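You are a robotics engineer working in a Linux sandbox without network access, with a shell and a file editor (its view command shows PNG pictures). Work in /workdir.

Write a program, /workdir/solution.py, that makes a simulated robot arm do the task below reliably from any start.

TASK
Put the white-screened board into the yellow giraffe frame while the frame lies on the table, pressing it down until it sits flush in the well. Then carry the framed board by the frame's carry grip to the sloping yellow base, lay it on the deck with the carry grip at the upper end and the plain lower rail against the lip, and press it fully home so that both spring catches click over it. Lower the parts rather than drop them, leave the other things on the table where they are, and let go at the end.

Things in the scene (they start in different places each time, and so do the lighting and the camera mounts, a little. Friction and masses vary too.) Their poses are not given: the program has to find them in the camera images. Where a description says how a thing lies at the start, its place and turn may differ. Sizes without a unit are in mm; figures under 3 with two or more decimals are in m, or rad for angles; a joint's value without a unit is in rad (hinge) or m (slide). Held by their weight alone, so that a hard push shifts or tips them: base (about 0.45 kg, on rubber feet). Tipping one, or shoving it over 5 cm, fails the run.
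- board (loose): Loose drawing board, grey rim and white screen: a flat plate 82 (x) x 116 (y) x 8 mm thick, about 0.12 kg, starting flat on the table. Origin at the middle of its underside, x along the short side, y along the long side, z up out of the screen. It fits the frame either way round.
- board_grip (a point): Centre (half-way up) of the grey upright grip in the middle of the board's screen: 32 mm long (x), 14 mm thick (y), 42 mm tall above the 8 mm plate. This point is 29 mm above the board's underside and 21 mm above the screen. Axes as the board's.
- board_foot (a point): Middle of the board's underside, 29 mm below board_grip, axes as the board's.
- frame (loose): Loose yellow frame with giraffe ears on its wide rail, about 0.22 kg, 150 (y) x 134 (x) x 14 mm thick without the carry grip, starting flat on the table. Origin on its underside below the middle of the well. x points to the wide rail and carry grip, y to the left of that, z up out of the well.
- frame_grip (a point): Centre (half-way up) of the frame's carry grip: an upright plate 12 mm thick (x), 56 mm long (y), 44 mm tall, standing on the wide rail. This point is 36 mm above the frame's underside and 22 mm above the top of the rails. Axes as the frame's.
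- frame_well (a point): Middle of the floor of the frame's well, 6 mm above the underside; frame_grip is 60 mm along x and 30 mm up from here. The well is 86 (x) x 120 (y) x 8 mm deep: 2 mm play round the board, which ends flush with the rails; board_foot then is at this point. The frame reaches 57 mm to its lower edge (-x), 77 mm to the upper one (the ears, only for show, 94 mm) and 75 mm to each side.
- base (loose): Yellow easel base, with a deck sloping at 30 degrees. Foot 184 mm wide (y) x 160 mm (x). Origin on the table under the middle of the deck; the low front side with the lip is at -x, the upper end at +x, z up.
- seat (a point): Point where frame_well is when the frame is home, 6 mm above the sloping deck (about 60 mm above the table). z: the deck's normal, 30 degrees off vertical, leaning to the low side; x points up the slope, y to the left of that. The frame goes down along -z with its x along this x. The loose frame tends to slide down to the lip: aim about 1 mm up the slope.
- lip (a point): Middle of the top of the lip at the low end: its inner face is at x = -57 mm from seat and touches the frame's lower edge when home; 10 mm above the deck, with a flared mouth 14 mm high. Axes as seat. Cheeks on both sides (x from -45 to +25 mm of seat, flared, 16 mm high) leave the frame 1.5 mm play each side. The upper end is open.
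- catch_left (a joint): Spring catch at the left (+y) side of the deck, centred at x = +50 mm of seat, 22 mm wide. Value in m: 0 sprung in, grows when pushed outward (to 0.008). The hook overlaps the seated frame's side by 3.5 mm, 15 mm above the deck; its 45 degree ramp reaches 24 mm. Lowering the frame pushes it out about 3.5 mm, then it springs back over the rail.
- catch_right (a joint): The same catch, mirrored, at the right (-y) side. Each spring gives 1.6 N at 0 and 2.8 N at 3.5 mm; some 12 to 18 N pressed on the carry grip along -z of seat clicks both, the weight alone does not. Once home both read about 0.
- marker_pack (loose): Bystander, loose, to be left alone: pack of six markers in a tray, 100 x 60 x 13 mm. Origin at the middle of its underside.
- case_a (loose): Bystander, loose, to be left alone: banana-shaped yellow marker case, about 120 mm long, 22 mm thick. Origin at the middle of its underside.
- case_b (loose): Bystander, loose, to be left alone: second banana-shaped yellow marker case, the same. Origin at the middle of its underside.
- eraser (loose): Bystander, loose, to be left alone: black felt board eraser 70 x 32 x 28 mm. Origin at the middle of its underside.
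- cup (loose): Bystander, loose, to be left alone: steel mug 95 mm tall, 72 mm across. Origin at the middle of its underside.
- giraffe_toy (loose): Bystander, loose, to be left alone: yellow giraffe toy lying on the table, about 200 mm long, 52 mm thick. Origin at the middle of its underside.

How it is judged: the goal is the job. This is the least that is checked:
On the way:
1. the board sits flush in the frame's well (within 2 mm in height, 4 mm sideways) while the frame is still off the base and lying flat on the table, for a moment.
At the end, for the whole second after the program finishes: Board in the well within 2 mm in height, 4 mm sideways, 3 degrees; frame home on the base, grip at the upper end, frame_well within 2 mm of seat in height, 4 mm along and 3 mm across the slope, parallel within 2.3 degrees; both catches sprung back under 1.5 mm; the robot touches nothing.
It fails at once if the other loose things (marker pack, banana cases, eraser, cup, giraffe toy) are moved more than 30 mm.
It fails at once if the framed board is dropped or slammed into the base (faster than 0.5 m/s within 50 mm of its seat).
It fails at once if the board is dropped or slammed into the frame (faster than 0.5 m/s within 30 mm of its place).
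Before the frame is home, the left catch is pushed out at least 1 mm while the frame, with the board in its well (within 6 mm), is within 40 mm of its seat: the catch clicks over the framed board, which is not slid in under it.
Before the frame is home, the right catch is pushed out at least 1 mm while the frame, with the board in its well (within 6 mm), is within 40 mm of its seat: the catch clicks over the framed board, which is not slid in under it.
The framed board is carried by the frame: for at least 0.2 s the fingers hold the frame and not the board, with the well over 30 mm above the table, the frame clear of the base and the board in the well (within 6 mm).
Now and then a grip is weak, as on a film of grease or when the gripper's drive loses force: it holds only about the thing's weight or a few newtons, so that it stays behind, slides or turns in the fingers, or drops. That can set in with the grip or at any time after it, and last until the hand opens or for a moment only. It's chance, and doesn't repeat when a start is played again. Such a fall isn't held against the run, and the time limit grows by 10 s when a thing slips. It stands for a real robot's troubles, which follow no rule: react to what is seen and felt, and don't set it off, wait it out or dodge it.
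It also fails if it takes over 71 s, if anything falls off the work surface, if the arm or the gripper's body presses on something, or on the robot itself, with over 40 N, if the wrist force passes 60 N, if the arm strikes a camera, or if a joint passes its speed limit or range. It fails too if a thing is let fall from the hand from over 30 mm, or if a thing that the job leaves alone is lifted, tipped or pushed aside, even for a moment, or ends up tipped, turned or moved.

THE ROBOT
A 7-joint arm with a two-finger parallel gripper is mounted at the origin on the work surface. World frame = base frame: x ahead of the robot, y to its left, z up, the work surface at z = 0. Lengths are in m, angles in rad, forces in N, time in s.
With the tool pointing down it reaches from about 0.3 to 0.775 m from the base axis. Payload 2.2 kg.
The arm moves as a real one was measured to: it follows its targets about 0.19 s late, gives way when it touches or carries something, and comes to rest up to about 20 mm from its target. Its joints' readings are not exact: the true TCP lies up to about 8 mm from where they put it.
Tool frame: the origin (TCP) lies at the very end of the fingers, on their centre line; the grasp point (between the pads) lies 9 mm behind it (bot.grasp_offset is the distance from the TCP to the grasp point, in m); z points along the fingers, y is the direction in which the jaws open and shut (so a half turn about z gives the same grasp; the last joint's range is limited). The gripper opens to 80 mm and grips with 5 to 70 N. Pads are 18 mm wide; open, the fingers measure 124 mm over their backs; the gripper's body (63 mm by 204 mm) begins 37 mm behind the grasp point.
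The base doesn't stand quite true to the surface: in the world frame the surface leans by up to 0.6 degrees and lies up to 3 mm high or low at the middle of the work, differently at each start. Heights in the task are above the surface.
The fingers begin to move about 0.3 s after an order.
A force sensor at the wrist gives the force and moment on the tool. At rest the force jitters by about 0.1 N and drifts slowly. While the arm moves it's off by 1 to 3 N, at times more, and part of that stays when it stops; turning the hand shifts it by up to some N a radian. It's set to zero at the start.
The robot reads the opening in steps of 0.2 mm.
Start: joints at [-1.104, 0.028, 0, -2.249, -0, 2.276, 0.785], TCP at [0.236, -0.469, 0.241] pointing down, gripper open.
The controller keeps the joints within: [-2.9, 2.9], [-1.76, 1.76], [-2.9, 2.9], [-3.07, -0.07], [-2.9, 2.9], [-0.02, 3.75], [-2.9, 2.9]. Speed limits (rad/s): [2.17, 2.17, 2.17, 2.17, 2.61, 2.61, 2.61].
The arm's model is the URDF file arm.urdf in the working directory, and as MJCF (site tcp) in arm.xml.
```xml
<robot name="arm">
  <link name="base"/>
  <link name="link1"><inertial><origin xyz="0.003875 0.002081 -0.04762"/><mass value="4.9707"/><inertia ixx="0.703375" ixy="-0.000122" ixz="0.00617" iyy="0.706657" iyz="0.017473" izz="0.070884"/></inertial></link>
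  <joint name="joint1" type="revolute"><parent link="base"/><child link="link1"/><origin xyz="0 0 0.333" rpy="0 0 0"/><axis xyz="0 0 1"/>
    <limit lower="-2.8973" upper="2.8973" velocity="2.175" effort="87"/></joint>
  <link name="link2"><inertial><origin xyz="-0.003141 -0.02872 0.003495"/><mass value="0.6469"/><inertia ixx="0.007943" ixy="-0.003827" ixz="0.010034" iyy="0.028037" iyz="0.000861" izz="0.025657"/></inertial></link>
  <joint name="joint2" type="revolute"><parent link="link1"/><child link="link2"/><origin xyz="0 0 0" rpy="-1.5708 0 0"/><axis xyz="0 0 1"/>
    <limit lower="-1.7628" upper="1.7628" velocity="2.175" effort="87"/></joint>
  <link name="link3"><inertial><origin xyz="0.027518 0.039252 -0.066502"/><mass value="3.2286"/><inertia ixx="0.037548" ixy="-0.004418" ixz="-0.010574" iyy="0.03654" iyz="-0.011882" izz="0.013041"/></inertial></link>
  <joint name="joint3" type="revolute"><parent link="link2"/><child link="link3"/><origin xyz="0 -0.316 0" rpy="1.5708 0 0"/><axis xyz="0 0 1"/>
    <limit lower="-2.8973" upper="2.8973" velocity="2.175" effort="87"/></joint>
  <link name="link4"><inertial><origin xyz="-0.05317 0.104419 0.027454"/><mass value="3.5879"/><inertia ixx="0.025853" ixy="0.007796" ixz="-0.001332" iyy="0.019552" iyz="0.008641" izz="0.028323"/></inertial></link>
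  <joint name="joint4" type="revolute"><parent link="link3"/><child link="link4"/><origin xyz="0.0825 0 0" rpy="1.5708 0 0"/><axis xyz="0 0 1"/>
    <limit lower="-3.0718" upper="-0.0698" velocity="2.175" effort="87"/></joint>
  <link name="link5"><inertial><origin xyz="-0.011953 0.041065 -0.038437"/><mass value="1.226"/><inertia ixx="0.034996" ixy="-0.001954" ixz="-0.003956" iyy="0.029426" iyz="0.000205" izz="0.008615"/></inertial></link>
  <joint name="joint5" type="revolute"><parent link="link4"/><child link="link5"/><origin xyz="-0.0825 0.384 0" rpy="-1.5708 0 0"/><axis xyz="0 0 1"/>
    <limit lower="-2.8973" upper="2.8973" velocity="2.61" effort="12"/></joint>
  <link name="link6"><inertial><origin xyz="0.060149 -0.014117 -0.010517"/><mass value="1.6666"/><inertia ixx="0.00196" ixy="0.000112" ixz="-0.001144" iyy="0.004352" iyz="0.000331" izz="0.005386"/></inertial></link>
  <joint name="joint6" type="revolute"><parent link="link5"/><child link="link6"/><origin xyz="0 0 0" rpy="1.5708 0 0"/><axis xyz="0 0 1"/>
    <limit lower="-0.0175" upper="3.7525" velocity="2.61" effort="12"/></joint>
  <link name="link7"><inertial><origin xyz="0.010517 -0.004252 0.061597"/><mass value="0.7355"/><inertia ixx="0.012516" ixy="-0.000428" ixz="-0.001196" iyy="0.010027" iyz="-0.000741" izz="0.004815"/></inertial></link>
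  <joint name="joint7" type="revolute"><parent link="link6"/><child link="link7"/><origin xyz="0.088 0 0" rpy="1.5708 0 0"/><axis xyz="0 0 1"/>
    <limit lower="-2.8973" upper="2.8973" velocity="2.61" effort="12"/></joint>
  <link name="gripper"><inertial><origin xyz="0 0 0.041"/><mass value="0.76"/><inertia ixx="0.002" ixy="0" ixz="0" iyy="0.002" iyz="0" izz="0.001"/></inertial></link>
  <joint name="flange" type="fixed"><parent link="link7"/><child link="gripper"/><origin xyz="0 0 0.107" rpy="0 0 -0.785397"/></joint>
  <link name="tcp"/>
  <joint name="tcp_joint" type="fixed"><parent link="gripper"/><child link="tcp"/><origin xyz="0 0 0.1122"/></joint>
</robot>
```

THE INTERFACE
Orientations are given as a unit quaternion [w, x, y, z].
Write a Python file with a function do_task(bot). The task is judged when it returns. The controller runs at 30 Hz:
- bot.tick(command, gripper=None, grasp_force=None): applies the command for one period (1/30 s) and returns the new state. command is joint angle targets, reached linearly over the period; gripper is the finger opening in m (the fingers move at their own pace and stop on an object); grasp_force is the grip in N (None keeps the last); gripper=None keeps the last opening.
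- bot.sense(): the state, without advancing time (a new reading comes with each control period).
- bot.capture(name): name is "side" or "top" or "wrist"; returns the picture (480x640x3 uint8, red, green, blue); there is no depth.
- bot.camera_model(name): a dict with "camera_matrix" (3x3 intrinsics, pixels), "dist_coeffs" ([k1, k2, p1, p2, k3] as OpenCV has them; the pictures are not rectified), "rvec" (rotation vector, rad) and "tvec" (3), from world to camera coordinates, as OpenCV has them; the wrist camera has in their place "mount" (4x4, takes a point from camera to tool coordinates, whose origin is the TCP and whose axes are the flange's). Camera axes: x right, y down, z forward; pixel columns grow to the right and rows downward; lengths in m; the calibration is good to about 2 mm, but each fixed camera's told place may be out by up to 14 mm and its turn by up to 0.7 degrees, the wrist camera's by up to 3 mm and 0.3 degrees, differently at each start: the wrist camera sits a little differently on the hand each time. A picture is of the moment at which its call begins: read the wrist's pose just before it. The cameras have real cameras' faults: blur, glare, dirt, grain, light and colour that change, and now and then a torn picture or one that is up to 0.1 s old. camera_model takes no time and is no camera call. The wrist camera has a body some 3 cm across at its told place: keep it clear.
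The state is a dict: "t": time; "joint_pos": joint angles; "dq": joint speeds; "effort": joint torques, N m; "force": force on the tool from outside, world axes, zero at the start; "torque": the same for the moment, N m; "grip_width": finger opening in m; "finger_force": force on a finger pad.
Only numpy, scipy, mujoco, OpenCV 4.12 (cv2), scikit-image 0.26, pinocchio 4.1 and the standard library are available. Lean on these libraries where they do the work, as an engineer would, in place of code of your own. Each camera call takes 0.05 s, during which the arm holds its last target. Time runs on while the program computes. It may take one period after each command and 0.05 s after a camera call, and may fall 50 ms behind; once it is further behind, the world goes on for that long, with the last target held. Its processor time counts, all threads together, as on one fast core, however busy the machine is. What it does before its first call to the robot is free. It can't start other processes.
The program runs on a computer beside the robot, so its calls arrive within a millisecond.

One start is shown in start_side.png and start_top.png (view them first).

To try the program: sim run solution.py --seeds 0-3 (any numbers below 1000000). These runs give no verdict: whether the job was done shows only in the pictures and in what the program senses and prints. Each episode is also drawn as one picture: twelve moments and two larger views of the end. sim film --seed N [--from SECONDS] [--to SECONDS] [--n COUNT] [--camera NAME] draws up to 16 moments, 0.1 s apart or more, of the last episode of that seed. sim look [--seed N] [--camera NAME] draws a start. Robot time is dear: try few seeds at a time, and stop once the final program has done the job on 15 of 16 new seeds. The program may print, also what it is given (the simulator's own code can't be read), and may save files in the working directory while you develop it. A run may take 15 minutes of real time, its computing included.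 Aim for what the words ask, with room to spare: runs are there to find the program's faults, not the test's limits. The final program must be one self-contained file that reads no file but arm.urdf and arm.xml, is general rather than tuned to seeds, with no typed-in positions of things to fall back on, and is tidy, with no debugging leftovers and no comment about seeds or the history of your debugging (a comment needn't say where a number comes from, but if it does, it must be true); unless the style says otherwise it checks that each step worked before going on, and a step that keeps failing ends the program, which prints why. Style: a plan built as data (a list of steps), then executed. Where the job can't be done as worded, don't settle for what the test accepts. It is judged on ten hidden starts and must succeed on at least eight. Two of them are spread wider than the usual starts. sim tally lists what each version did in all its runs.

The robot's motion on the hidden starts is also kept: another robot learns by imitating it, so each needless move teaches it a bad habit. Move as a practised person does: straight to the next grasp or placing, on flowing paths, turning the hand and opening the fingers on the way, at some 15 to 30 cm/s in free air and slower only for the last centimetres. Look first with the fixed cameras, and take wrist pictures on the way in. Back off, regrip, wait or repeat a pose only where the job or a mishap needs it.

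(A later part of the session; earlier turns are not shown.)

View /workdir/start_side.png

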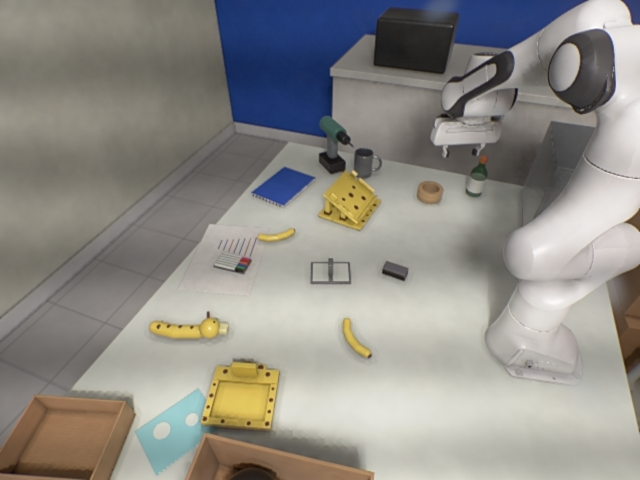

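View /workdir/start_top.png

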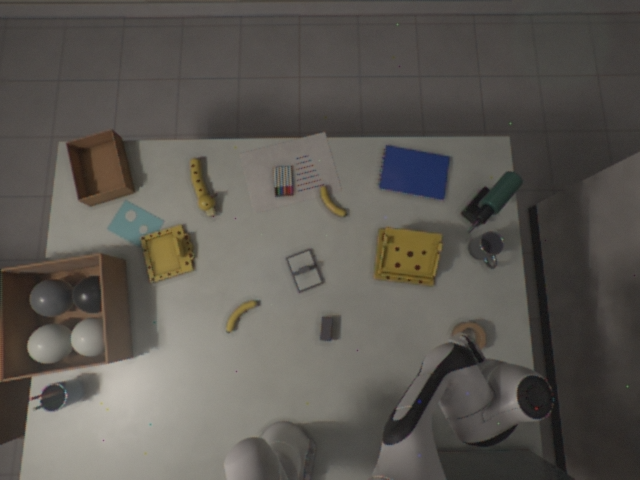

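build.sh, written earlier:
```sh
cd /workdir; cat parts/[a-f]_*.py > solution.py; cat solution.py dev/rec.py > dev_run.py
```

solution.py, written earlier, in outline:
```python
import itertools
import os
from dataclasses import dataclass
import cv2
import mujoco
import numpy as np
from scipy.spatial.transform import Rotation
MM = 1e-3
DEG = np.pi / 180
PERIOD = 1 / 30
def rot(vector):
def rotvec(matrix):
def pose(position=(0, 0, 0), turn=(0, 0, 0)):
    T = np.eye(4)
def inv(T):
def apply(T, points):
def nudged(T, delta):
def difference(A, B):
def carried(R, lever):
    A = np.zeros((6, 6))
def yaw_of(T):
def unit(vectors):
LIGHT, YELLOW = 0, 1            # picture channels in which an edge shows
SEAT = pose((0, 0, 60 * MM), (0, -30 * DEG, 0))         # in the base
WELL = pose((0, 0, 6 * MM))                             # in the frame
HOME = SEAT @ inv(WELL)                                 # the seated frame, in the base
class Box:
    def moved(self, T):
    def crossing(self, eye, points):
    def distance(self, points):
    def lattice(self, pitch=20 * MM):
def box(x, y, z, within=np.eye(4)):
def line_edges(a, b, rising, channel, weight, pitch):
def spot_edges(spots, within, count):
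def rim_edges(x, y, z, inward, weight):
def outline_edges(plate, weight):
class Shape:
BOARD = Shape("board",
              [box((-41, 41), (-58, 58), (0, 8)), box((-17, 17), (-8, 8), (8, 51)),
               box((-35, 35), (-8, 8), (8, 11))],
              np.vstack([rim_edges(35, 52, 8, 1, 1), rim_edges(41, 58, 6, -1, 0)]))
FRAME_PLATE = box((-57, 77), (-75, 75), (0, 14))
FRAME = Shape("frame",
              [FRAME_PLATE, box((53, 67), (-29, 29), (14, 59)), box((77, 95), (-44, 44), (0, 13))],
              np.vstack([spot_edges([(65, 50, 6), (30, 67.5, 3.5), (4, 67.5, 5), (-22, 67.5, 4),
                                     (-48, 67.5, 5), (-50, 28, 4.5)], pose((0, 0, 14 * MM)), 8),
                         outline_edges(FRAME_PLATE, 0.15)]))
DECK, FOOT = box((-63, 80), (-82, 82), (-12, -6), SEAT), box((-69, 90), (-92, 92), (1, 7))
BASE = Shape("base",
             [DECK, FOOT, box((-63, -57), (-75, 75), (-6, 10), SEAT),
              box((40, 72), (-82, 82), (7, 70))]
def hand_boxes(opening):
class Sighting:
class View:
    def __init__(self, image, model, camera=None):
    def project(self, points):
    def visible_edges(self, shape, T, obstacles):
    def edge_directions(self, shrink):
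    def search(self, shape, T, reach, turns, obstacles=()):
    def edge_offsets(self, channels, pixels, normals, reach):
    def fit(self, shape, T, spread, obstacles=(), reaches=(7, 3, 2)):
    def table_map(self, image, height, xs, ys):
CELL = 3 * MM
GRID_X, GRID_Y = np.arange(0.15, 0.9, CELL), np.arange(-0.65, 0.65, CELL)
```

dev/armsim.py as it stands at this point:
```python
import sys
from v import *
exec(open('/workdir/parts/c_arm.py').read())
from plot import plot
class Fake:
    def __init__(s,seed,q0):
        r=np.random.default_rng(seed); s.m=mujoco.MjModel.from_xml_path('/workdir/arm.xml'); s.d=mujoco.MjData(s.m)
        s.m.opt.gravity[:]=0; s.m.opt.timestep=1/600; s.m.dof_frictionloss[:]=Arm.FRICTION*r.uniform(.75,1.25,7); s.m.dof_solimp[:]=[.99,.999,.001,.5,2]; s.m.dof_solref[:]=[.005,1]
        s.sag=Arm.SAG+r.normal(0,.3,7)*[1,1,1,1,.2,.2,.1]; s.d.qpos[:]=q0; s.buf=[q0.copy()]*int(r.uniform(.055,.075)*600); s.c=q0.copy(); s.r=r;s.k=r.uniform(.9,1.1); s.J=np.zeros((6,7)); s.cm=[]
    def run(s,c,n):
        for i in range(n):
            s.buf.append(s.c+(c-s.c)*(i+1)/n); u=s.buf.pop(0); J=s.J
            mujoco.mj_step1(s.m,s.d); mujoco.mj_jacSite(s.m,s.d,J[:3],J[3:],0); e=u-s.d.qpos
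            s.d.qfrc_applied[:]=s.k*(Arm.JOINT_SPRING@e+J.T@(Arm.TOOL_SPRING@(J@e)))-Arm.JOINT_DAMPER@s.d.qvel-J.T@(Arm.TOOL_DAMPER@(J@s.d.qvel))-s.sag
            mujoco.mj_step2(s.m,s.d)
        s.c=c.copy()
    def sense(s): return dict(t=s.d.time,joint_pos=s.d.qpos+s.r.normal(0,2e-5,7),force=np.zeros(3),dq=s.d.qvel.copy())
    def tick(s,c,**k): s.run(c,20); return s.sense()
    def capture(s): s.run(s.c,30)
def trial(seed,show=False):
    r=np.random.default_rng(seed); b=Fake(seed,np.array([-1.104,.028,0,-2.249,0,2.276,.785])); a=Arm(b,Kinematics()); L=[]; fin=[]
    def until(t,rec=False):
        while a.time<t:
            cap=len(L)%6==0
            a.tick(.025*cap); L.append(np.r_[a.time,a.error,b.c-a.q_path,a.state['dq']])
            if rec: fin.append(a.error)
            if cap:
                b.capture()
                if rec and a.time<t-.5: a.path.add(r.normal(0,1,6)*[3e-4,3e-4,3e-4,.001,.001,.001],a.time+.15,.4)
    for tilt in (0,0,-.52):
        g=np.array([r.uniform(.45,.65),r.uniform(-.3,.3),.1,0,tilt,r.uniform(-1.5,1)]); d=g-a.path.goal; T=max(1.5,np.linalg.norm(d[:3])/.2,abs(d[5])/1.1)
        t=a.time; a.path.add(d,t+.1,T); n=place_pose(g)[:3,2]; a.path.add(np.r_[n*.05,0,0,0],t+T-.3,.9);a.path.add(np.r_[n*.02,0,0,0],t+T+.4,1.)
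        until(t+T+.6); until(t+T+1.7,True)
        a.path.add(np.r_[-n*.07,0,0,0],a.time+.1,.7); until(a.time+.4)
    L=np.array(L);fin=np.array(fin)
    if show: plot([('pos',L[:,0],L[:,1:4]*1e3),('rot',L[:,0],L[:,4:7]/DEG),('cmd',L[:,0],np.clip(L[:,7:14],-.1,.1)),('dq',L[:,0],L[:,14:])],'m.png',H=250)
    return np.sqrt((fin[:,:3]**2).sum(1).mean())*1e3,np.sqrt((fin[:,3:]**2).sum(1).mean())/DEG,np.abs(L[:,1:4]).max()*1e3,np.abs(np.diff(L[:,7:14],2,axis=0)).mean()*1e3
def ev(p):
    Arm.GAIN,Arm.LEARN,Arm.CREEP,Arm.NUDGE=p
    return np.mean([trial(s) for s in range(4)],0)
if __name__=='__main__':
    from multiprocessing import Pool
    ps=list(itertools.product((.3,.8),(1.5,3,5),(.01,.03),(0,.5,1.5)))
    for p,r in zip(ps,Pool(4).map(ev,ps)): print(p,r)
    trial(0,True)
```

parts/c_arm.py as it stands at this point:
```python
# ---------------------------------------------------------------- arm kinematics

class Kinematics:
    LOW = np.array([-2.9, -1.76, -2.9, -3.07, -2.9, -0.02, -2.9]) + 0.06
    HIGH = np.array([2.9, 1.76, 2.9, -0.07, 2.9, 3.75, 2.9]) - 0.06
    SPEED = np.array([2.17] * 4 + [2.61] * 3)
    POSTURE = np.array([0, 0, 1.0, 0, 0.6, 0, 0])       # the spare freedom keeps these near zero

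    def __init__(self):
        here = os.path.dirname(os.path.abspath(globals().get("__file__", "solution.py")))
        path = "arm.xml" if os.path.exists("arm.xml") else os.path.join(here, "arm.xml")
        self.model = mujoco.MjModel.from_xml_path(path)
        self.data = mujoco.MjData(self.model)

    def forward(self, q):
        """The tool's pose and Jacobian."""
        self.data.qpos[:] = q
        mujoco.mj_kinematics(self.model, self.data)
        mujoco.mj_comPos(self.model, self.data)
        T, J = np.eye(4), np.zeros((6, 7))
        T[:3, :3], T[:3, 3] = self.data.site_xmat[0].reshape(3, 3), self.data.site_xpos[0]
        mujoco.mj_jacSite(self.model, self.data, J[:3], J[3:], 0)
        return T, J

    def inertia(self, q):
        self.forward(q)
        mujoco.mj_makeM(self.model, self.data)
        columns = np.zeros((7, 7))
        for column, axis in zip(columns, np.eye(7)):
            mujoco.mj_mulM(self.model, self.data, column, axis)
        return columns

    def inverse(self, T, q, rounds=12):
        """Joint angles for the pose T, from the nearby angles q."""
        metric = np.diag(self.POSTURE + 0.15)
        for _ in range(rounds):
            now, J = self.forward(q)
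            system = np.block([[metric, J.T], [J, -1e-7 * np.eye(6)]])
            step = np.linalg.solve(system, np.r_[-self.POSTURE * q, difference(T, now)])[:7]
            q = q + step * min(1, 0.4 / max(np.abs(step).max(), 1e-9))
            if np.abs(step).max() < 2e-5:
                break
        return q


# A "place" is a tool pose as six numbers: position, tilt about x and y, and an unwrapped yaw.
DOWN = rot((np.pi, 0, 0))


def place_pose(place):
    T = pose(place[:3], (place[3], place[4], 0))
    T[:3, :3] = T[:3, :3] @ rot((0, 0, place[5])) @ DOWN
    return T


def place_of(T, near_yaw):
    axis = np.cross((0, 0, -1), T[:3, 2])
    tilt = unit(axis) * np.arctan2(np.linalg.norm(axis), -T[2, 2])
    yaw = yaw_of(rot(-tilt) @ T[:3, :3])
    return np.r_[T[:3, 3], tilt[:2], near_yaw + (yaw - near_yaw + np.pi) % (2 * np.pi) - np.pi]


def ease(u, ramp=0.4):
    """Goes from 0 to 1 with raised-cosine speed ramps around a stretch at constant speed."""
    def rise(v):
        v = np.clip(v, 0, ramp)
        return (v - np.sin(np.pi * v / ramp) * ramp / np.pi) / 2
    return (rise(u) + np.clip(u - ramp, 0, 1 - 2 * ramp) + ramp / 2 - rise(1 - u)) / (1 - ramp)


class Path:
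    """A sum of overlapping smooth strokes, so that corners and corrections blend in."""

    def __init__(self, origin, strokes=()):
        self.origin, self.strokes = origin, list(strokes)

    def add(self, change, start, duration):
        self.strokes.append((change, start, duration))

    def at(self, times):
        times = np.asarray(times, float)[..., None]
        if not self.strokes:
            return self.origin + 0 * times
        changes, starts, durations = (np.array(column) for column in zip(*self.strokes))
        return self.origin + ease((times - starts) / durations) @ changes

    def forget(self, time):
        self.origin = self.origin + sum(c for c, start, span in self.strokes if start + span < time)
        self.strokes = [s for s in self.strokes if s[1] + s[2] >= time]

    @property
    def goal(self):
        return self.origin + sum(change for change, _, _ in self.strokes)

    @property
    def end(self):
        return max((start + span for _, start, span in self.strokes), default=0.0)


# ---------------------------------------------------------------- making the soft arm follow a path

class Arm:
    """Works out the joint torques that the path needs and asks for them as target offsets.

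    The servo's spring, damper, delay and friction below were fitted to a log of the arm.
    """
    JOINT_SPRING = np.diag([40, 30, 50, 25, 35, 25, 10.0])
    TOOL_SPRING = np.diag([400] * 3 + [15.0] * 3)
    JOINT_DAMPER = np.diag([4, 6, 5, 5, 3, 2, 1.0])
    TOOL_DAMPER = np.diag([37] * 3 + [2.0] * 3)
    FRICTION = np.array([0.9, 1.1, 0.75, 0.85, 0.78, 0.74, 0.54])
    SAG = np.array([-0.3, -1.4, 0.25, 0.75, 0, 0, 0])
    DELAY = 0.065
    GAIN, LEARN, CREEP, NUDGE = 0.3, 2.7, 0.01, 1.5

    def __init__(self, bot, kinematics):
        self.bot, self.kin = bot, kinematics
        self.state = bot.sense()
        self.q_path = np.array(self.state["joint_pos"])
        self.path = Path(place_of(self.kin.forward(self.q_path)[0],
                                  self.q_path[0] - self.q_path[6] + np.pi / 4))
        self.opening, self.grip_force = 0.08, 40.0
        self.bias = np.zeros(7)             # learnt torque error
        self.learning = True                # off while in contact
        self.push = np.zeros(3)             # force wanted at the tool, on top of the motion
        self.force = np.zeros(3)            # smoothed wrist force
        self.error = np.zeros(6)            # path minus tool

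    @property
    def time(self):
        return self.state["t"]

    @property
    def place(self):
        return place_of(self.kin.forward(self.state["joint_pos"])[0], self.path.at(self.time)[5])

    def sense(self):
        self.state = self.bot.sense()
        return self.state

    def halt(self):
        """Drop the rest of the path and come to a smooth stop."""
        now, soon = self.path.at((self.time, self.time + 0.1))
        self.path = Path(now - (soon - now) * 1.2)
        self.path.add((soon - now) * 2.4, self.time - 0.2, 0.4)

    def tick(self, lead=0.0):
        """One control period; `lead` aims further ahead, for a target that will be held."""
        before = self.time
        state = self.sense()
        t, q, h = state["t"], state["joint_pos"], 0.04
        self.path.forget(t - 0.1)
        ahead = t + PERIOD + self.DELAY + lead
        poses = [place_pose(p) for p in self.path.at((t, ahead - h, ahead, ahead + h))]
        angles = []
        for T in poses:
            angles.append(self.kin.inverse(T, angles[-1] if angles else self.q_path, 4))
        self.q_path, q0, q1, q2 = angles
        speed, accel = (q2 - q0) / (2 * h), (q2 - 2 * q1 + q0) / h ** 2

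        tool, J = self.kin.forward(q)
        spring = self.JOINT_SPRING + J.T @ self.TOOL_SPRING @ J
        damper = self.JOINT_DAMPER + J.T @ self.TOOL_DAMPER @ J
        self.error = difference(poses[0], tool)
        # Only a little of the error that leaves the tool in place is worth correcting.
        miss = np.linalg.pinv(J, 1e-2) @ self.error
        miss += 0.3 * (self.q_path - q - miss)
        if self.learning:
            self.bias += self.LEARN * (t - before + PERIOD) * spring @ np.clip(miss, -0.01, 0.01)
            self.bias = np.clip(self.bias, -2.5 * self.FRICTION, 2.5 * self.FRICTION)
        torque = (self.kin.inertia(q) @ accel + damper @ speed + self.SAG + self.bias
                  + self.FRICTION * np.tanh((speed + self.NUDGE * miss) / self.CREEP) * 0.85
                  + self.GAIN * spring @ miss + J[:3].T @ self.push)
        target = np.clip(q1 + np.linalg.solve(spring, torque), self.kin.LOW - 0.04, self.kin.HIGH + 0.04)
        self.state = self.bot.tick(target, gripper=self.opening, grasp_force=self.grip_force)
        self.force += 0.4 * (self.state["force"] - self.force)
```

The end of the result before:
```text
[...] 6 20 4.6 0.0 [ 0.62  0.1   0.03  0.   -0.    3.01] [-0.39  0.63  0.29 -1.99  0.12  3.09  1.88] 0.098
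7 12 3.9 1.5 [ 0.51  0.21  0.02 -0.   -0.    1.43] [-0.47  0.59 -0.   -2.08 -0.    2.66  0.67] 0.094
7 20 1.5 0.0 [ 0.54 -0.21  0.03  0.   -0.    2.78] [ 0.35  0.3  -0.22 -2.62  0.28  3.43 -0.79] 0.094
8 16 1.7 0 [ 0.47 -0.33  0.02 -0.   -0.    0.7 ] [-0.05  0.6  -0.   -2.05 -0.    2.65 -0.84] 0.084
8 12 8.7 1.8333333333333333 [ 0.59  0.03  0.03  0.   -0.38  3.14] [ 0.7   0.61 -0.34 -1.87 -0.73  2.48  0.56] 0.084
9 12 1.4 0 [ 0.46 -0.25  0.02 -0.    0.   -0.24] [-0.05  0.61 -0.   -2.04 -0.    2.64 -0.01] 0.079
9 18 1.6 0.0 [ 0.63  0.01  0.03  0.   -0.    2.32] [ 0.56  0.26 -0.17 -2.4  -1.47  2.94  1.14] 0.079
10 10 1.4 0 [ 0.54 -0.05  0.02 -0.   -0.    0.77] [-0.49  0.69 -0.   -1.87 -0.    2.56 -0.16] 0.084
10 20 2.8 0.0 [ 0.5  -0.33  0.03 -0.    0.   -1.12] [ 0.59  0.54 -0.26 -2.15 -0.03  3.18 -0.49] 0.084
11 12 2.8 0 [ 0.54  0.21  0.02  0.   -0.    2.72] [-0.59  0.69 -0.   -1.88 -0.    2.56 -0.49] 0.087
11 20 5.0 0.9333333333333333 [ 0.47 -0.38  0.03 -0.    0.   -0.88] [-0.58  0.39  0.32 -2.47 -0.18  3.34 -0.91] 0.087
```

```bash
cd /workdir; python - <<'E'
import re
p='parts/c_arm.py';s=open(p).read()
s=s.replace('''        metric = np.diag(self.POSTURE + 0.15)
        for _ in range(rounds):
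            now, J = self.forward(q)
            system = np.block([[metric, J.T], [J, -1e-7 * np.eye(6)]])
            step = np.linalg.solve(system, np.r_[-self.POSTURE * q, difference(T, now)])[:7]
''','''        system = np.diag(np.r_[np.zeros(7), np.full(6, -1e-7)])
        for _ in range(rounds):
            now, J = self.forward(q)
            beyond = q - np.clip(q, self.LOW + 0.4, self.HIGH - 0.4)
            system[:7, :7] = np.diag(self.POSTURE + 0.15 + 16 * np.abs(beyond))
            system[7:, :7], system[:7, 7:] = J, J.T
            pull = -self.POSTURE * q - 8 * beyond * np.abs(beyond)
            step = np.linalg.solve(system, np.r_[pull, difference(T, now)])[:7]
''').replace("# the spare freedom keeps these near zero","# weights for keeping joints near zero").replace('''"""Joint angles for the pose T, from the nearby angles q."""''','''"""Joint angles for the pose T, from the nearby q, in a plain posture off the limits."""''')
open(p,'w').write(s)
E
sh dev/build.sh; cat > dev/t_path.py <<'E'
import sys,pickle,time; sys.path.insert(0,'/workdir')
from solution import *
np.set_printoptions(precision=2,suppress=True,linewidth=170)
kin=Kinematics();r=np.random.default_rng(0)
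R=[]
for i in range(250):
    while True:
        xy=np.c_[r.uniform(.41,.68,3),r.uniform(-.39,.39,3)]
        if min(np.linalg.norm(xy[a]-xy[b]) for a,b in((0,1),(0,2),(1,2)))>.19 and np.hypot(*xy.T).max()<.72: break
    P={p:pose((*xy[k],0),(0,0,r.uniform(-1,1)*(.45 if p is BASE else np.pi))) for k,p in enumerate(PARTS)}
    try: w=min(transfers(kin,P,FRAME),key=lambda w:w.cost)
    except Mishap as e: print(e,xy[1:].ravel());continue
    q=solve_reach(kin,place_pose(w.start))[0];T=move_time(w.start,w.end);up=np.r_[0,0,.1,0,0,0];dn=np.r_[place_pose(w.end)[:3,2]*.06,0,0,0]
    path=Path(w.start,[(up,0,.8),(w.end-dn-w.start-up,.4,T),(dn,T,1)]);Q=[]
    for p in path.at(np.arange(0,T+1,1/30)): q=kin.inverse(place_pose(p),q,4);Q.append(q)
    Q=np.array(Q);sp=(np.abs(np.diff(Q,axis=0))*30/kin.SPEED).max();lim=np.minimum(Q-kin.LOW,kin.HIGH-Q).min();br=np.abs(q-solve_reach(kin,place_pose(w.end))[0]).max()
    R.append((sp,lim,br,w.cost,T))
    if sp>.85 or lim<0 or br>.1: print(i,xy[1:].ravel(),np.array(R[-1]),Q[0],q)
print(np.percentile(R,(0,10,50,90,100),axis=0))
E
OMP_NUM_THREADS=1 python dev/t_path.py
```

```text
2 [ 0.5  -0.21  0.52  0.1 ] [ 1.17 -0.09  0.    3.99  3.99] [ 0.09  0.47 -0.36 -2.36  0.45  2.77  2.76] [ 0.05  0.36  0.11 -2.49 -0.08  3.37 -0.82]
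10 [ 0.66 -0.09  0.43 -0.14] [1.42 0.38 2.47 1.8  1.8 ] [-0.05  0.72 -0.   -1.81 -0.    2.53  0.54] [ 0.    0.22 -0.15 -2.45  1.96  3.04  0.29]
11 [0.61 0.28 0.49 0.05] [ 4.59 -0.03  0.    2.69  2.69] [ 0.52  0.71 -0.   -1.83 -0.    2.54  0.37] [ 0.95  0.41 -0.69 -2.57  0.5   3.31  2.57]
12 [ 0.56 -0.38  0.47  0.17] [1.87 0.36 2.08 2.6  2.6 ] [-0.51  0.81 -0.   -1.64 -0.    2.44 -2.21] [ 0.13  0.32  0.05 -2.32 -1.79  3.09  1.06]
15 [ 0.67  0.25  0.45 -0.08] [1.61 0.38 2.38 2.15 2.15] [ 0.45  0.87 -0.   -1.51 -0.    2.38  0.77] [ 0.03  0.23 -0.06 -2.43  1.85  3.03  0.34]
17 [ 0.58 -0.21  0.51  0.22] [6.71 0.43 0.   2.16 2.16] [-0.28  0.75 -0.   -1.75 -0.    2.5  -1.56] [ 1.    0.46 -0.55 -2.39  0.12  3.26 -0.39]
21 [ 0.46 -0.14  0.62  0.01] [0.92 0.48 0.   1.74 1.74] [-0.18  0.4  -0.   -2.44 -0.    2.84 -2.36] [ 0.39  0.56 -0.4  -2.15 -0.07  3.16 -0.29]
22 [ 0.57  0.07  0.61 -0.29] [1.06 0.66 0.   4.13 1.63] [ 0.03  0.6  -0.   -2.03 -0.    2.64  0.35] [-0.8   0.66  0.4  -1.86  0.48  2.78 -2.11]
23 [ 0.59  0.23  0.47 -0.13] [1.85 0.36 2.18 2.24 2.24] [ 0.45  0.76 -0.   -1.72 -0.    2.49  1.39] [-0.02  0.29 -0.09 -2.34  1.83  3.07  0.46]
24 [ 0.58 -0.25  0.48  0.2 ] [1.02 0.4  1.68 2.57 2.57] [-0.51  0.65 -0.   -1.95 -0.    2.6   1.01] [ 0.54  0.35 -0.29 -2.29 -1.46  3.1   0.95]
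26 [ 0.56 -0.35  0.49  0.24] [9.27 0.11 0.   2.72 2.72] [-0.7   0.7   0.22 -1.88 -0.25  2.55 -2.7 ] [ 1.17  0.48 -0.66 -2.41  0.11  3.23 -0.26]
27 [ 0.53  0.28  0.49 -0.25] [0.71 0.51 0.13 2.77 2.77] [ 0.48  0.75 -0.   -1.76 -0.    2.5   2.32] [-0.87  0.39  0.47 -2.28  1.01  2.96  0.68]
28 [0.46 0.36 0.51 0.11] [15.49  0.36  0.    3.85  1.35] [ 0.57  0.55 -0.   -2.14 -0.    2.69  1.07] [ 0.71  0.4  -0.43 -2.47  0.22  3.33 -0.59]
29 [ 0.51 -0.37  0.53 -0.12] [6.6  0.41 0.   1.46 1.46] [-0.59  0.8  -0.   -1.66 -0.    2.46 -1.26] [-0.77  0.44  0.5  -2.4  -0.14  3.28 -1.11]
31 [ 0.64  0.23  0.44 -0.18] [0.89 0.42 0.   2.48 2.48] [ 0.4   0.92 -0.   -1.42 -0.    2.34  1.6 ] [-0.4   0.22  0.12 -2.46  1.5   2.9   0.36]
35 [ 0.49  0.16  0.55 -0.23] [1.11 0.56 0.   4.31 1.81] [ 0.2   0.49 -0.   -2.26 -0.    2.75  0.41] [-1.03  0.56  0.67 -2.2   0.3   3.03 -1.88]
37 [ 0.56 -0.37  0.42 -0.23] [2.6  0.2  2.16 1.22 1.22] [-0.53  0.9  -0.   -1.45 -0.    2.36 -1.46] [-0.02  0.31 -0.31 -2.34  1.92  3.07 -2.64]
39 [ 0.68 -0.02  0.42  0.17] [1.54 0.08 2.15 1.78 1.78] [-0.2   0.74  0.26 -1.81 -0.3   2.51 -2.73] [ 1.21  0.32 -0.63 -2.41  2.09  3.06 -2.63]
41 [ 0.59 -0.35  0.45  0.39] [2.66 0.26 0.   5.97 3.4 ] [-0.44  1.08  0.   -1.08  0.    1.77 -2.35] [ 0.98  0.51 -0.25 -2.32  0.21  3.43 -0.12]
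44 [0.43 0.31 0.5  0.11] [2.25 0.26 0.   2.36 2.36] [ 0.73  0.44 -0.   -2.35 -0.    2.79  0.44] [ 0.33  0.33 -0.08 -2.54  0.08  3.39  2.37]
45 [ 0.59 -0.23  0.47 -0.08] [1.16 0.09 2.17 1.84 1.84] [-0.45  0.74 -0.   -1.76 -0.    2.5   0.36] [ 0.01  0.25 -0.04 -2.41  1.72  3.   -2.75]
46 [ 0.66 -0.27  0.46 -0.16] [1.02 0.11 0.   2.91 2.91] [-0.45  0.76 -0.   -1.72 -0.    2.49  1.61] [-0.44  0.25  0.21 -2.42  1.45  2.93 -2.73]
47 [ 0.51  0.05  0.48 -0.37] [0.92 0.4  0.   4.28 3.09] [ 0.06  0.35 -0.   -2.54 -0.    2.89 -0.78] [-1.17  0.55  0.55 -2.2   0.1   3.14  1.67]
52 [ 0.64 -0.11  0.49 -0.3 ] [2.72 0.48 0.   2.1  2.1 ] [-0.1   0.65 -0.   -1.94 -0.    2.59  0.27] [-1.11  0.5   0.54 -2.3  -0.02  3.21  1.86]
54 [0.49 0.34 0.52 0.11] [1.8  0.14 0.   3.52 2.7 ] [ 0.7   0.55 -0.   -2.14 -0.    2.69  0.25] [ 0.74  0.42 -0.45 -2.44  0.27  3.31  2.53]
55 [ 0.51 -0.37  0.48  0.1 ] [1.24 0.4  1.99 8.06 2.6 ] [-0.62  0.83 -0.   -1.59 -0.    2.42 -0.66] [ 0.18  0.29 -0.09 -2.35 -1.65  3.03  1.1 ]
56 [ 0.42 -0.3   0.47  0.38] [8.66 0.17 0.   5.63 3.45] [ 0.2   0.56 -0.72 -2.59  0.09  3.16  1.91] [ 0.9   0.52 -0.21 -2.28  0.16  3.42 -0.13]
59 [ 0.67 -0.22  0.42 -0.13] [1.11 0.03 2.56 7.17 3.11] [-0.32  0.69 -0.   -1.84 -0.    2.53  2.23] [ 0.08  0.17 -0.22 -2.5   1.88  3.01 -2.81]
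62 [ 0.67 -0.05  0.41 -0.19] [1.06 0.32 0.   3.64 1.51] [-0.41  0.84  0.27 -1.72  0.24  2.8  -0.27] [-0.62  0.2   0.13 -2.46  1.21  2.52 -2.52]
64 [ 0.55 -0.15  0.47  0.39] [2.07 0.3  0.   5.37 2.61] [-0.39  0.76  0.13 -1.7   0.25  2.19 -1.65] [ 1.09  0.55 -0.38 -2.27  0.23  3.39 -0.03]
70 [ 0.57 -0.34  0.45  0.36] [2.65 0.26 0.   4.29 3.55] [-0.46  0.62 -0.05 -2.    0.06  2.62  2.56] [ 1.42  0.55 -0.74 -2.29 -0.17  3.09  0.19]
73 [ 0.57 -0.28  0.55  0.09] [2.71 0.4  0.   2.28 2.28] [-0.53  0.76 -0.   -1.74 -0.    2.49  0.31] [-0.25  0.44  0.38 -2.38 -0.11  3.29 -1.02]
75 [ 0.67 -0.05  0.45 -0.19] [1.17 0.26 0.   2.88 2.88] [-0.04  0.65 -0.   -1.95 -0.    2.6  -0.37] [-0.39  0.3  -0.01 -2.61  0.01  3.43  2.36]
76 [0.62 0.33 0.43 0.03] [1.28 0.32 2.61 2.47 2.47] [ 0.55  0.73 -0.   -1.78 -0.    2.51 -0.09] [ 0.37  0.17 -0.15 -2.5   2.02  3.03  0.21]
78 [ 0.43  0.28  0.5  -0.21] [0.87 0.35 0.   4.5  4.5 ] [ 0.47  0.42 -0.   -2.39 -0.    2.81 -2.06] [-0.77  0.4   0.33 -2.43 -0.15  3.32  2.2 ]
81 [ 0.41  0.17  0.53 -0.12] [10.35  0.43  0.    1.82  1.82] [ 0.44  0.44 -0.   -2.36 -0.    2.8   2.05] [-1.02  0.5   0.75 -2.42 -0.08  3.21  1.72]
85 [ 0.55  0.3   0.49 -0.17] [1.21 0.31 0.   3.67 3.67] [ 0.49  0.56 -0.   -2.13 -0.    2.68 -0.91] [-0.34  0.35  0.01 -2.51 -0.01  3.38  2.35]
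88 [0.52 0.32 0.49 0.05] [1.87 0.43 2.11 3.71 1.68] [ 0.59  0.76 -0.   -1.73 -0.    2.49  1.94] [ 0.31  0.31 -0.05 -2.33  1.79  3.08  0.49]
89 [ 0.52  0.28  0.47 -0.13] [2.85 0.07 0.   2.36 2.36] [ 0.5   0.73 -0.   -1.8  -0.    2.52  2.18] [-0.3   0.29  0.02 -2.61 -0.03  3.43  2.36]
90 [ 0.53 -0.32  0.49  0.02] [1.62 0.27 0.   1.6  1.6 ] [-0.45  0.64  0.   -1.96 -0.    2.6  -2.46] [ 0.17  0.31 -0.09 -2.59  0.1   3.42 -0.78]
93 [ 0.54  0.18  0.56 -0.04] [0.89 0.41 0.   2.05 2.05] [ 0.42  0.53 -0.   -2.18 -0.    2.71  0.5 ] [-0.48  0.44  0.38 -2.37 -0.11  3.28  2.11]
95 [0.48 0.37 0.54 0.1 ] [7.85 0.53 0.   3.94 1.44] [ 0.58  0.56 -0.   -2.13 -0.    2.68  1.37] [ 1.03  0.52 -0.8  -2.4   0.01  3.16  0.01]
97 [ 0.54  0.19  0.55 -0.11] [5.43 0.44 0.   4.   1.5 ] [ 0.26  0.63 -0.   -1.98 -0.    2.61  0.03] [-0.76  0.47  0.53 -2.36 -0.09  3.25 -1.2 ]
98 [ 0.53 -0.2   0.48  0.13] [1.61 0.45 0.   1.65 1.65] [-0.26  0.55 -0.   -2.14 -0.    2.69 -2.27] [ 0.32  0.26 -0.17 -2.4  -1.45  2.92  1.15]
99 [ 0.53  0.05  0.48 -0.29] [5.52 0.44 0.   3.34 3.34] [ 0.04  0.39 -0.   -2.45 -0.    2.84 -1.31] [-1.31  0.52  0.75 -2.36  0.    3.17  1.61]
100 [ 0.6  -0.38  0.56  0.17] [1.12 0.29 0.   5.49 2.99] [-0.63  0.78 -0.   -1.69 -0.    2.47 -1.63] [ 0.57  0.47 -0.26 -2.28  0.1   3.25  2.51]
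103 [ 0.42 -0.18  0.51  0.28] [2.66 0.34 0.   2.74 2.74] [-0.52  0.41 -0.   -2.41 -0.    2.82  0.17] [ 1.11  0.53 -0.6  -2.28 -0.03  3.17 -0.15]
106 [ 0.62  0.15  0.48 -0.37] [1.02 0.51 0.   5.06 2.56] [ 0.19  0.6  -0.   -2.04 -0.    2.64  1.79] [-1.08  0.53  0.42 -2.2   0.04  3.18 -1.25]
109 [ 0.48 -0.01  0.45  0.29] [0.67 0.45 1.08 1.89 1.89] [-0.12  0.46 -0.   -2.31 -0.    2.78  0.11] [ 0.93  0.37 -0.45 -2.3  -1.09  2.98  0.91]
110 [0.67 0.04 0.45 0.03] [1.47 0.09 2.36 2.17 2.17] [-0.02  0.72 -0.   -1.8  -0.    2.53  1.19] [ 0.77  0.26 -0.53 -2.45  2.03  3.02 -2.75]
111 [0.6  0.36 0.5  0.12] [1.78 0.09 0.   9.82 2.06] [ 0.62  0.95 -0.   -1.37 -0.    2.32  1.29] [ 1.28  0.57 -0.88 -2.45  0.64  3.15  2.69]
112 [ 0.56  0.37  0.45 -0.15] [1.5  0.1  2.18 5.1  2.6 ] [ 0.51  0.87 -0.   -1.51 -0.    2.39  0.1 ] [-0.13  0.25 -0.05 -2.4   1.73  3.   -2.74]
113 [ 0.41 -0.23  0.46  0.11] [0.87 0.25 2.04 2.17 2.17] [-0.63  0.4  -0.   -2.43 -0.    2.84  0.51] [ 0.93  0.35 -0.52 -2.35  2.03  3.09 -2.56]
114 [ 0.61  0.13  0.44 -0.2 ] [4.49 0.26 0.   2.82 2.82] [ 0.27  0.58 -0.   -2.09 -0.    2.66 -0.01] [-0.48  0.29  0.04 -2.62 -0.05  3.43  2.36]
116 [0.67 0.13 0.48 0.16] [1.1  0.27 0.   1.72 1.72] [ 0.23  0.77  0.05 -1.71 -0.05  2.48 -2.56] [ 0.2   0.32  0.1  -2.56 -0.09  3.4  -0.8 ]
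118 [ 0.42 -0.05  0.43 -0.27] [0.5  0.24 1.66 3.54 3.54] [-0.24  0.26 -0.   -2.74 -0.    2.99 -1.76] [-0.67  0.3   0.22 -2.35  1.44  2.99  0.51]
120 [ 0.45  0.39  0.46 -0.18] [1.64 0.21 2.11 4.15 3.22] [ 0.73  0.49 -0.   -2.26 -0.    2.75 -0.41] [-0.21  0.29  0.01 -2.35  1.74  3.06  0.46]
121 [ 0.55  0.28  0.44 -0.32] [5.86 0.36 0.   3.66 3.66] [ 0.43  0.54 -0.   -2.16 -0.    2.7  -1.23] [-1.44  0.52  0.77 -2.39 -0.02  3.17  1.61]
124 [ 0.5  -0.11  0.5   0.19] [2.94 0.36 0.   1.75 1.75] [-0.22  0.56 -0.   -2.13 -0.    2.68 -0.75] [ 0.79  0.39 -0.37 -2.46  0.19  3.33 -0.63]
130 [0.45 0.2  0.65 0.16] [0.96 0.08 0.   1.23 1.23] [ 0.42  0.51 -0.   -2.21 -0.    2.72  2.27] [ 0.94  0.79 -0.69 -1.92  0.47  2.94  2.74]
133 [ 0.41  0.36  0.52 -0.2 ] [1.09 0.37 0.   5.35 2.85] [ 0.63  0.59 -0.   -2.07 -0.    2.65  0.05] [-0.3   0.41 -0.06 -2.39  0.03  3.32 -0.76]
139 [ 0.65 -0.25  0.47  0.06] [0.98 0.13 2.28 1.74 1.74] [-0.28  0.85 -0.   -1.55 -0.    2.4  -2.32] [ 0.57  0.27 -0.28 -2.39  1.9   3.04 -2.71]
140 [ 0.67  0.09  0.48 -0.11] [1.12 0.48 0.   1.66 1.66] [ 0.15  0.96 -0.   -1.34 -0.    2.3   2.2 ] [-0.27  0.26  0.15 -2.4   1.5   2.95  0.42]
141 [ 0.41 -0.34  0.45  0.13] [4.96 0.13 0.   3.91 3.91] [-0.49  0.4  -0.13 -2.44  0.17  2.83  2.63] [ 0.46  0.28 -0.12 -2.65  0.17  3.45 -0.79]
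143 [ 0.65  0.24  0.43 -0.19] [0.87 0.38 0.   2.63 2.63] [ 0.4   0.71 -0.   -1.83 -0.    2.54 -0.22] [-0.4   0.22  0.1  -2.45  1.56  2.93  0.36]
145 [ 0.68 -0.16  0.42  0.01] [1.81 0.01 2.35 1.51 1.51] [-0.15  0.87 -0.   -1.52 -0.    2.39 -2.16] [ 1.04  0.27 -0.82 -2.51  2.13  3.   -2.74]
147 [0.54 0.31 0.44 0.07] [13.83 -0.83  3.08  4.01  4.01] [ 0.47  0.56 -0.   -2.12 -0.    2.68 -1.25] [-1.89 -0.39  2.21 -2.72  0.33  3.34  2.83]
151 [0.59 0.36 0.49 0.14] [1.38 0.53 1.95 3.79 1.29] [ 0.47  0.91 -0.   -1.44 -0.    2.35  0.3 ] [ 0.19  0.33 -0.06 -2.29 -1.67  3.1   1.01]
153 [ 0.57  0.26  0.42 -0.37] [6.7  0.33 0.   4.09 3.15] [ 0.48  0.56 -0.   -2.11 -0.    2.68 -0.06] [-1.22  0.46  0.49 -2.38 -0.12  3.27  2.01]
154 [ 0.42  0.14  0.57 -0.25] [ 0.85 -0.09  0.    1.95  1.95] [ 0.63  0.44 -0.34 -2.41  0.43  2.8   2.75] [-0.86  0.55  0.5  -2.08  0.58  2.88  0.94]
156 [ 0.44 -0.33  0.45  0.09] [0.56 0.12 2.3  3.79 2.47] [-0.63  0.65 -0.   -1.94 -0.    2.59 -0.67] [ 0.88  0.27 -0.48 -2.42  2.01  3.03 -2.72]
157 [0.53 0.06 0.43 0.35] [1.22 0.41 0.   1.59 1.59] [ 0.19  0.57 -0.   -2.1  -0.    2.67 -1.55] [ 1.12  0.44 -0.4  -2.38  0.11  3.28 -0.53]
160 [ 0.48 -0.07  0.51  0.15] [2.18 0.34 0.   2.22 2.22] [-0.26  0.39 -0.   -2.45 -0.    2.84  0.88] [ 0.12  0.37  0.15 -2.46 -0.09  3.35 -0.83]
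161 [ 0.64 -0.01  0.46  0.13] [3.33 0.38 2.2  1.42 1.42] [-0.01  0.87 -0.   -1.52 -0.    2.39 -0.85] [-0.16  0.3   0.25 -2.35 -1.96  3.09  1.11]
168 [ 0.62 -0.13  0.47 -0.33] [4.31 0.53 0.   3.8  1.3 ] [-0.28  0.77 -0.   -1.71 -0.    2.48  0.14] [-1.31  0.53  0.68 -2.31  0.04  3.16 -1.52]
169 [0.63 0.24 0.45 0.11] [ 5.82 -0.02  0.    2.26  2.26] [ 0.44  0.73 -0.   -1.78 -0.    2.52  0.41] [ 0.6   0.27 -0.24 -2.68  0.36  3.45  2.33]
171 [ 0.62  0.15  0.46 -0.16] [7.56 0.27 0.   3.29 3.29] [ 0.23  0.56 -0.   -2.11 -0.    2.67 -0.82] [-0.57  0.3   0.17 -2.61 -0.2   3.42  2.35]
172 [ 0.62 -0.28  0.43  0.12] [2.89 0.27 2.47 2.52 2.52] [-0.47  0.94 -0.   -1.38 -0.    2.32 -0.18] [-0.13  0.22  0.25 -2.44 -2.06  3.06  1.3 ]
173 [ 0.5  -0.06  0.42  0.31] [0.99 0.43 1.62 2.03 2.03] [-0.1   0.54 -0.   -2.15 -0.    2.69 -0.86] [ 0.77  0.32 -0.26 -2.32 -1.42  3.02  1.01]
174 [ 0.64 -0.15  0.42 -0.21] [ 0.94  0.36  2.25 11.96  3.57] [-0.29  0.63 -0.   -1.98 -0.    2.61 -1.55] [ 0.01  0.29 -0.31 -2.37  2.01  3.08  0.42]
177 [ 0.54 -0.32  0.48  0.29] [0.91 0.37 0.   3.53 3.53] [-0.54  0.55 -0.   -2.13 -0.    2.68  2.32] [ 1.01  0.45 -0.43 -2.36  0.1   3.27 -0.49]
178 [ 0.45 -0.37  0.42  0.15] [0.75 0.19 2.17 5.27 2.87] [-0.65  0.71 -0.   -1.82 -0.    2.53 -0.95] [ 1.23  0.32 -0.66 -2.42  2.1   3.05 -2.64]
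179 [ 0.63 -0.14  0.49  0.25] [6.14 0.53 0.   2.32 2.32] [-0.31  0.72 -0.   -1.8  -0.    2.52  0.68] [ 1.27  0.52 -0.77 -2.38  0.01  3.16 -0.02]
180 [ 0.5  -0.39  0.5   0.11] [ 3.22  0.32  0.   12.52  2.77] [-0.7   0.82 -0.   -1.61 -0.    2.43 -0.37] [ 0.62  0.35 -0.33 -2.53  0.25  3.37 -0.7 ]
181 [ 0.51 -0.39  0.54  0.26] [ 1.11  0.54  0.   11.57  3.41] [-0.67  0.84 -0.   -1.57 -0.    2.41 -0.58] [ 1.    0.55 -0.56 -2.21 -0.09  3.14 -0.1 ]
185 [0.63 0.3  0.42 0.22] [3.84 0.17 0.   2.14 2.14] [ 0.53  0.78 -0.   -1.69 -0.    2.47  0.41] [ 0.81  0.29 -0.24 -2.64  0.32  3.44  2.35]
186 [ 0.42  0.24  0.45 -0.15] [2.75 0.15 2.29 3.46 3.46] [ 0.52  0.31 -0.   -2.63 -0.    2.93 -0.82] [ 0.09  0.27 -0.23 -2.38  1.97  3.07  0.4 ]
187 [ 0.44  0.2   0.54 -0.09] [8.67 0.34 0.   3.   3.  ] [ 0.42  0.32 -0.   -2.6  -0.    2.92 -0.86] [-0.94  0.51  0.74 -2.39 -0.05  3.19  1.69]
189 [ 0.48  0.27  0.46 -0.26] [0.58 0.15 1.38 4.81 4.81] [ 0.25  0.56  0.14 -2.14 -0.17  2.68 -2.64] [-0.75  0.34  0.33 -2.32  1.28  2.99  0.58]
191 [ 0.59 -0.27  0.47 -0.  ] [0.95 0.02 2.21 3.85 3.85] [-0.03  0.66 -0.33 -1.98  0.38  2.58  2.76] [ 0.59  0.3  -0.43 -2.38  1.99  3.06 -2.66]
193 [ 0.46 -0.06  0.59  0.08] [1.1  0.5  0.   1.83 1.13] [-0.04  0.41 -0.   -2.37 -0.    2.78 -1.55] [ 0.6   0.49 -0.46 -2.26 -0.02  3.19 -0.33]
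194 [ 0.44 -0.34  0.48  0.26] [1.06 0.38 0.94 2.79 2.79] [-0.55  0.55 -0.   -2.14 -0.    2.69 -2.22] [ 0.91  0.39 -0.49 -2.29 -1.01  2.97  0.88]
195 [0.64 0.33 0.58 0.05] [1.08 0.15 0.   3.36 3.36] [ 0.51  0.75 -0.   -1.74 -0.    2.5  -0.39] [ 0.84  0.59 -0.67 -2.24  0.44  3.13  2.67]
199 [ 0.44 -0.39  0.45  0.31] [ 2.32  0.28  0.   13.76  3.77] [-0.77  0.69 -0.   -1.86 -0.    2.55 -0.32] [ 1.03  0.42 -0.38 -2.42  0.15  3.31 -0.59]
202 [ 0.54  0.04  0.43 -0.33] [9.43 0.35 0.   2.08 2.08] [ 0.07  0.63 -0.01 -1.99  0.01  2.62  2.49] [-1.45  0.5   0.75 -2.41 -0.08  3.2   1.71]
203 [ 0.42 -0.32  0.45  0.32] [1.22 0.28 0.   6.13 3.49] [-0.7   0.57 -0.   -2.1  -0.    2.67 -0.32] [ 1.01  0.43 -0.35 -2.39  0.12  3.3  -0.58]
204 [ 0.42 -0.2   0.55 -0.37] [0.87 0.55 0.   4.49 1.99] [-0.57  0.4  -0.   -2.43 -0.    2.84  0.39] [-0.95  0.63  0.4  -1.9   0.52  2.77 -2.17]
205 [ 0.48  0.19  0.43 -0.04] [11.24  0.23  0.    7.47  3.65] [ 1.04  0.53 -0.59 -2.59  0.21  3.27 -1.6 ] [-0.2   0.14  0.07 -2.55  1.47  2.64  0.61]
206 [0.61 0.04 0.43 0.34] [8.33 0.12 0.   2.01 2.01] [-0.05  0.6   0.2  -2.07 -0.23  2.64 -2.68] [ 1.43  0.5  -0.71 -2.39  0.07  3.21 -0.18]
207 [0.55 0.29 0.42 0.01] [ 7.84 -0.08  1.94  1.84  1.84] [ 0.47  0.81 -0.   -1.63 -0.    2.44  2.43] [ 1.21  0.39 -0.96 -2.49  2.17  3.04  0.67]
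210 [ 0.56 -0.31  0.44  0.36] [1.03 0.2  0.   3.01 3.01] [-0.53  0.66  0.1  -1.93 -0.12  2.58 -2.61] [ 0.97  0.4  -0.3  -2.19 -0.85  2.66  1.09]
211 [ 0.44 -0.34  0.68  0.04] [0.94 0.03 0.   2.15 2.15] [-0.87  0.49  0.27 -2.29 -0.33  2.75 -2.71] [ 0.35  0.67 -0.34 -1.91 -0.19  3.02 -0.12]
213 [ 0.48  0.08  0.66 -0.07] [0.91 0.67 0.   3.79 1.29] [ 0.07  0.47 -0.   -2.3  -0.    2.77  0.06] [-0.46  0.65  0.4  -1.96  0.22  3.02 -1.54]
214 [ 0.63 -0.14  0.52  0.2 ] [5.09 0.22 0.   2.   2.  ] [-0.22  0.67  0.09 -1.9  -0.11  2.57 -2.61] [ 1.18  0.54 -0.79 -2.36 -0.06  3.13  0.08]
216 [ 0.6  -0.01  0.47  0.15] [1.2  0.5  0.   1.35 1.35] [-0.05  0.75 -0.   -1.75 -0.    2.5  -0.54] [ 0.38  0.28 -0.18 -2.38 -1.46  2.96  1.11]
217 [ 0.51  0.37  0.52 -0.06] [ 1.12  0.44  1.8  10.48  2.46] [ 0.69  0.78 -0.   -1.69 -0.    2.47  1.55] [-0.16  0.34  0.19 -2.29  1.55  3.09  0.59]
218 [ 0.43 -0.19  0.46  0.37] [ 2.34 -0.25  0.    3.4   2.46] [-0.77  0.36  0.36 -2.57 -0.5   2.87 -2.76] [ 1.    0.44 -0.38 -2.18 -0.84  2.79  0.93]
221 [ 0.44 -0.19  0.5   0.01] [0.94 0.18 2.01 1.23 1.23] [-0.33  0.48 -0.   -2.27 -0.    2.75 -1.38] [ 0.12  0.29  0.05 -2.35  1.66  3.03 -2.66]
223 [ 0.47 -0.3   0.47 -0.06] [0.88 0.08 2.17 2.87 2.87] [-0.66  0.46 -0.   -2.31 -0.    2.77  1.34] [ 0.03  0.24 -0.02 -2.42  1.71  2.98 -2.76]
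226 [0.44 0.38 0.47 0.13] [1.69 0.04 0.   1.4  1.4 ] [ 0.97  0.72 -0.33 -1.87  0.38  2.53  2.76] [ 0.16  0.29  0.08 -2.62 -0.1   3.43  2.36]
228 [ 0.54  0.34  0.54 -0.24] [1.72 0.49 0.   3.44 3.44] [ 0.55  0.58 -0.   -2.09 -0.    2.66 -0.91] [-0.97  0.53  0.56 -2.25  0.04  3.17  1.75]
229 [ 0.58  0.25  0.53 -0.03] [0.79 0.51 1.52 2.14 2.14] [ 0.48  0.61 -0.   -2.02 -0.    2.63  0.24] [-0.33  0.36  0.41 -2.31  1.34  3.1   0.65]
230 [ 0.66 -0.02  0.43 -0.09] [5.16 0.23 2.36 3.48 1.35] [-0.28  0.75  0.17 -1.94  0.07  3.05  0.4 ] [-1.48  0.54  0.96 -2.69 -0.58  3.38 -0.72]
232 [ 0.59  0.39  0.49 -0.21] [ 1.76  0.37  0.   13.28  3.28] [ 0.65  0.96 -0.   -1.35 -0.    2.31  1.38] [-0.89  0.4   0.43 -2.46 -0.2   3.32  2.16]
243 [ 0.6  -0.32  0.48 -0.11] [0.88 0.12 0.   1.58 1.58] [-0.48  0.99 -0.   -1.29 -0.    2.28 -0.89] [-0.35  0.26  0.22 -2.41  1.44  2.93 -2.72]
246 [ 0.57 -0.11  0.45  0.09] [2.14 0.33 2.41 1.56 1.56] [-0.29  0.63 -0.   -1.97 -0.    2.61  0.28] [-0.16  0.24  0.19 -2.42 -1.98  3.05  1.25]
249 [ 0.61 -0.16  0.47 -0.3 ] [5.39 0.43 0.   3.94 1.44] [-0.34  0.73 -0.   -1.79 -0.    2.52  0.43] [-1.13  0.46  0.52 -2.37 -0.11  3.26 -1.16]
[[ 0.22 -0.83  0.    1.16  1.1 ]
 [ 0.41  0.08  0.    1.63  1.43]
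 [ 0.76  0.39  0.    2.92  2.47]
 [ 4.5   0.65  2.09  5.53  3.57]
 [15.49  0.84  3.08 13.76  4.88]]
```

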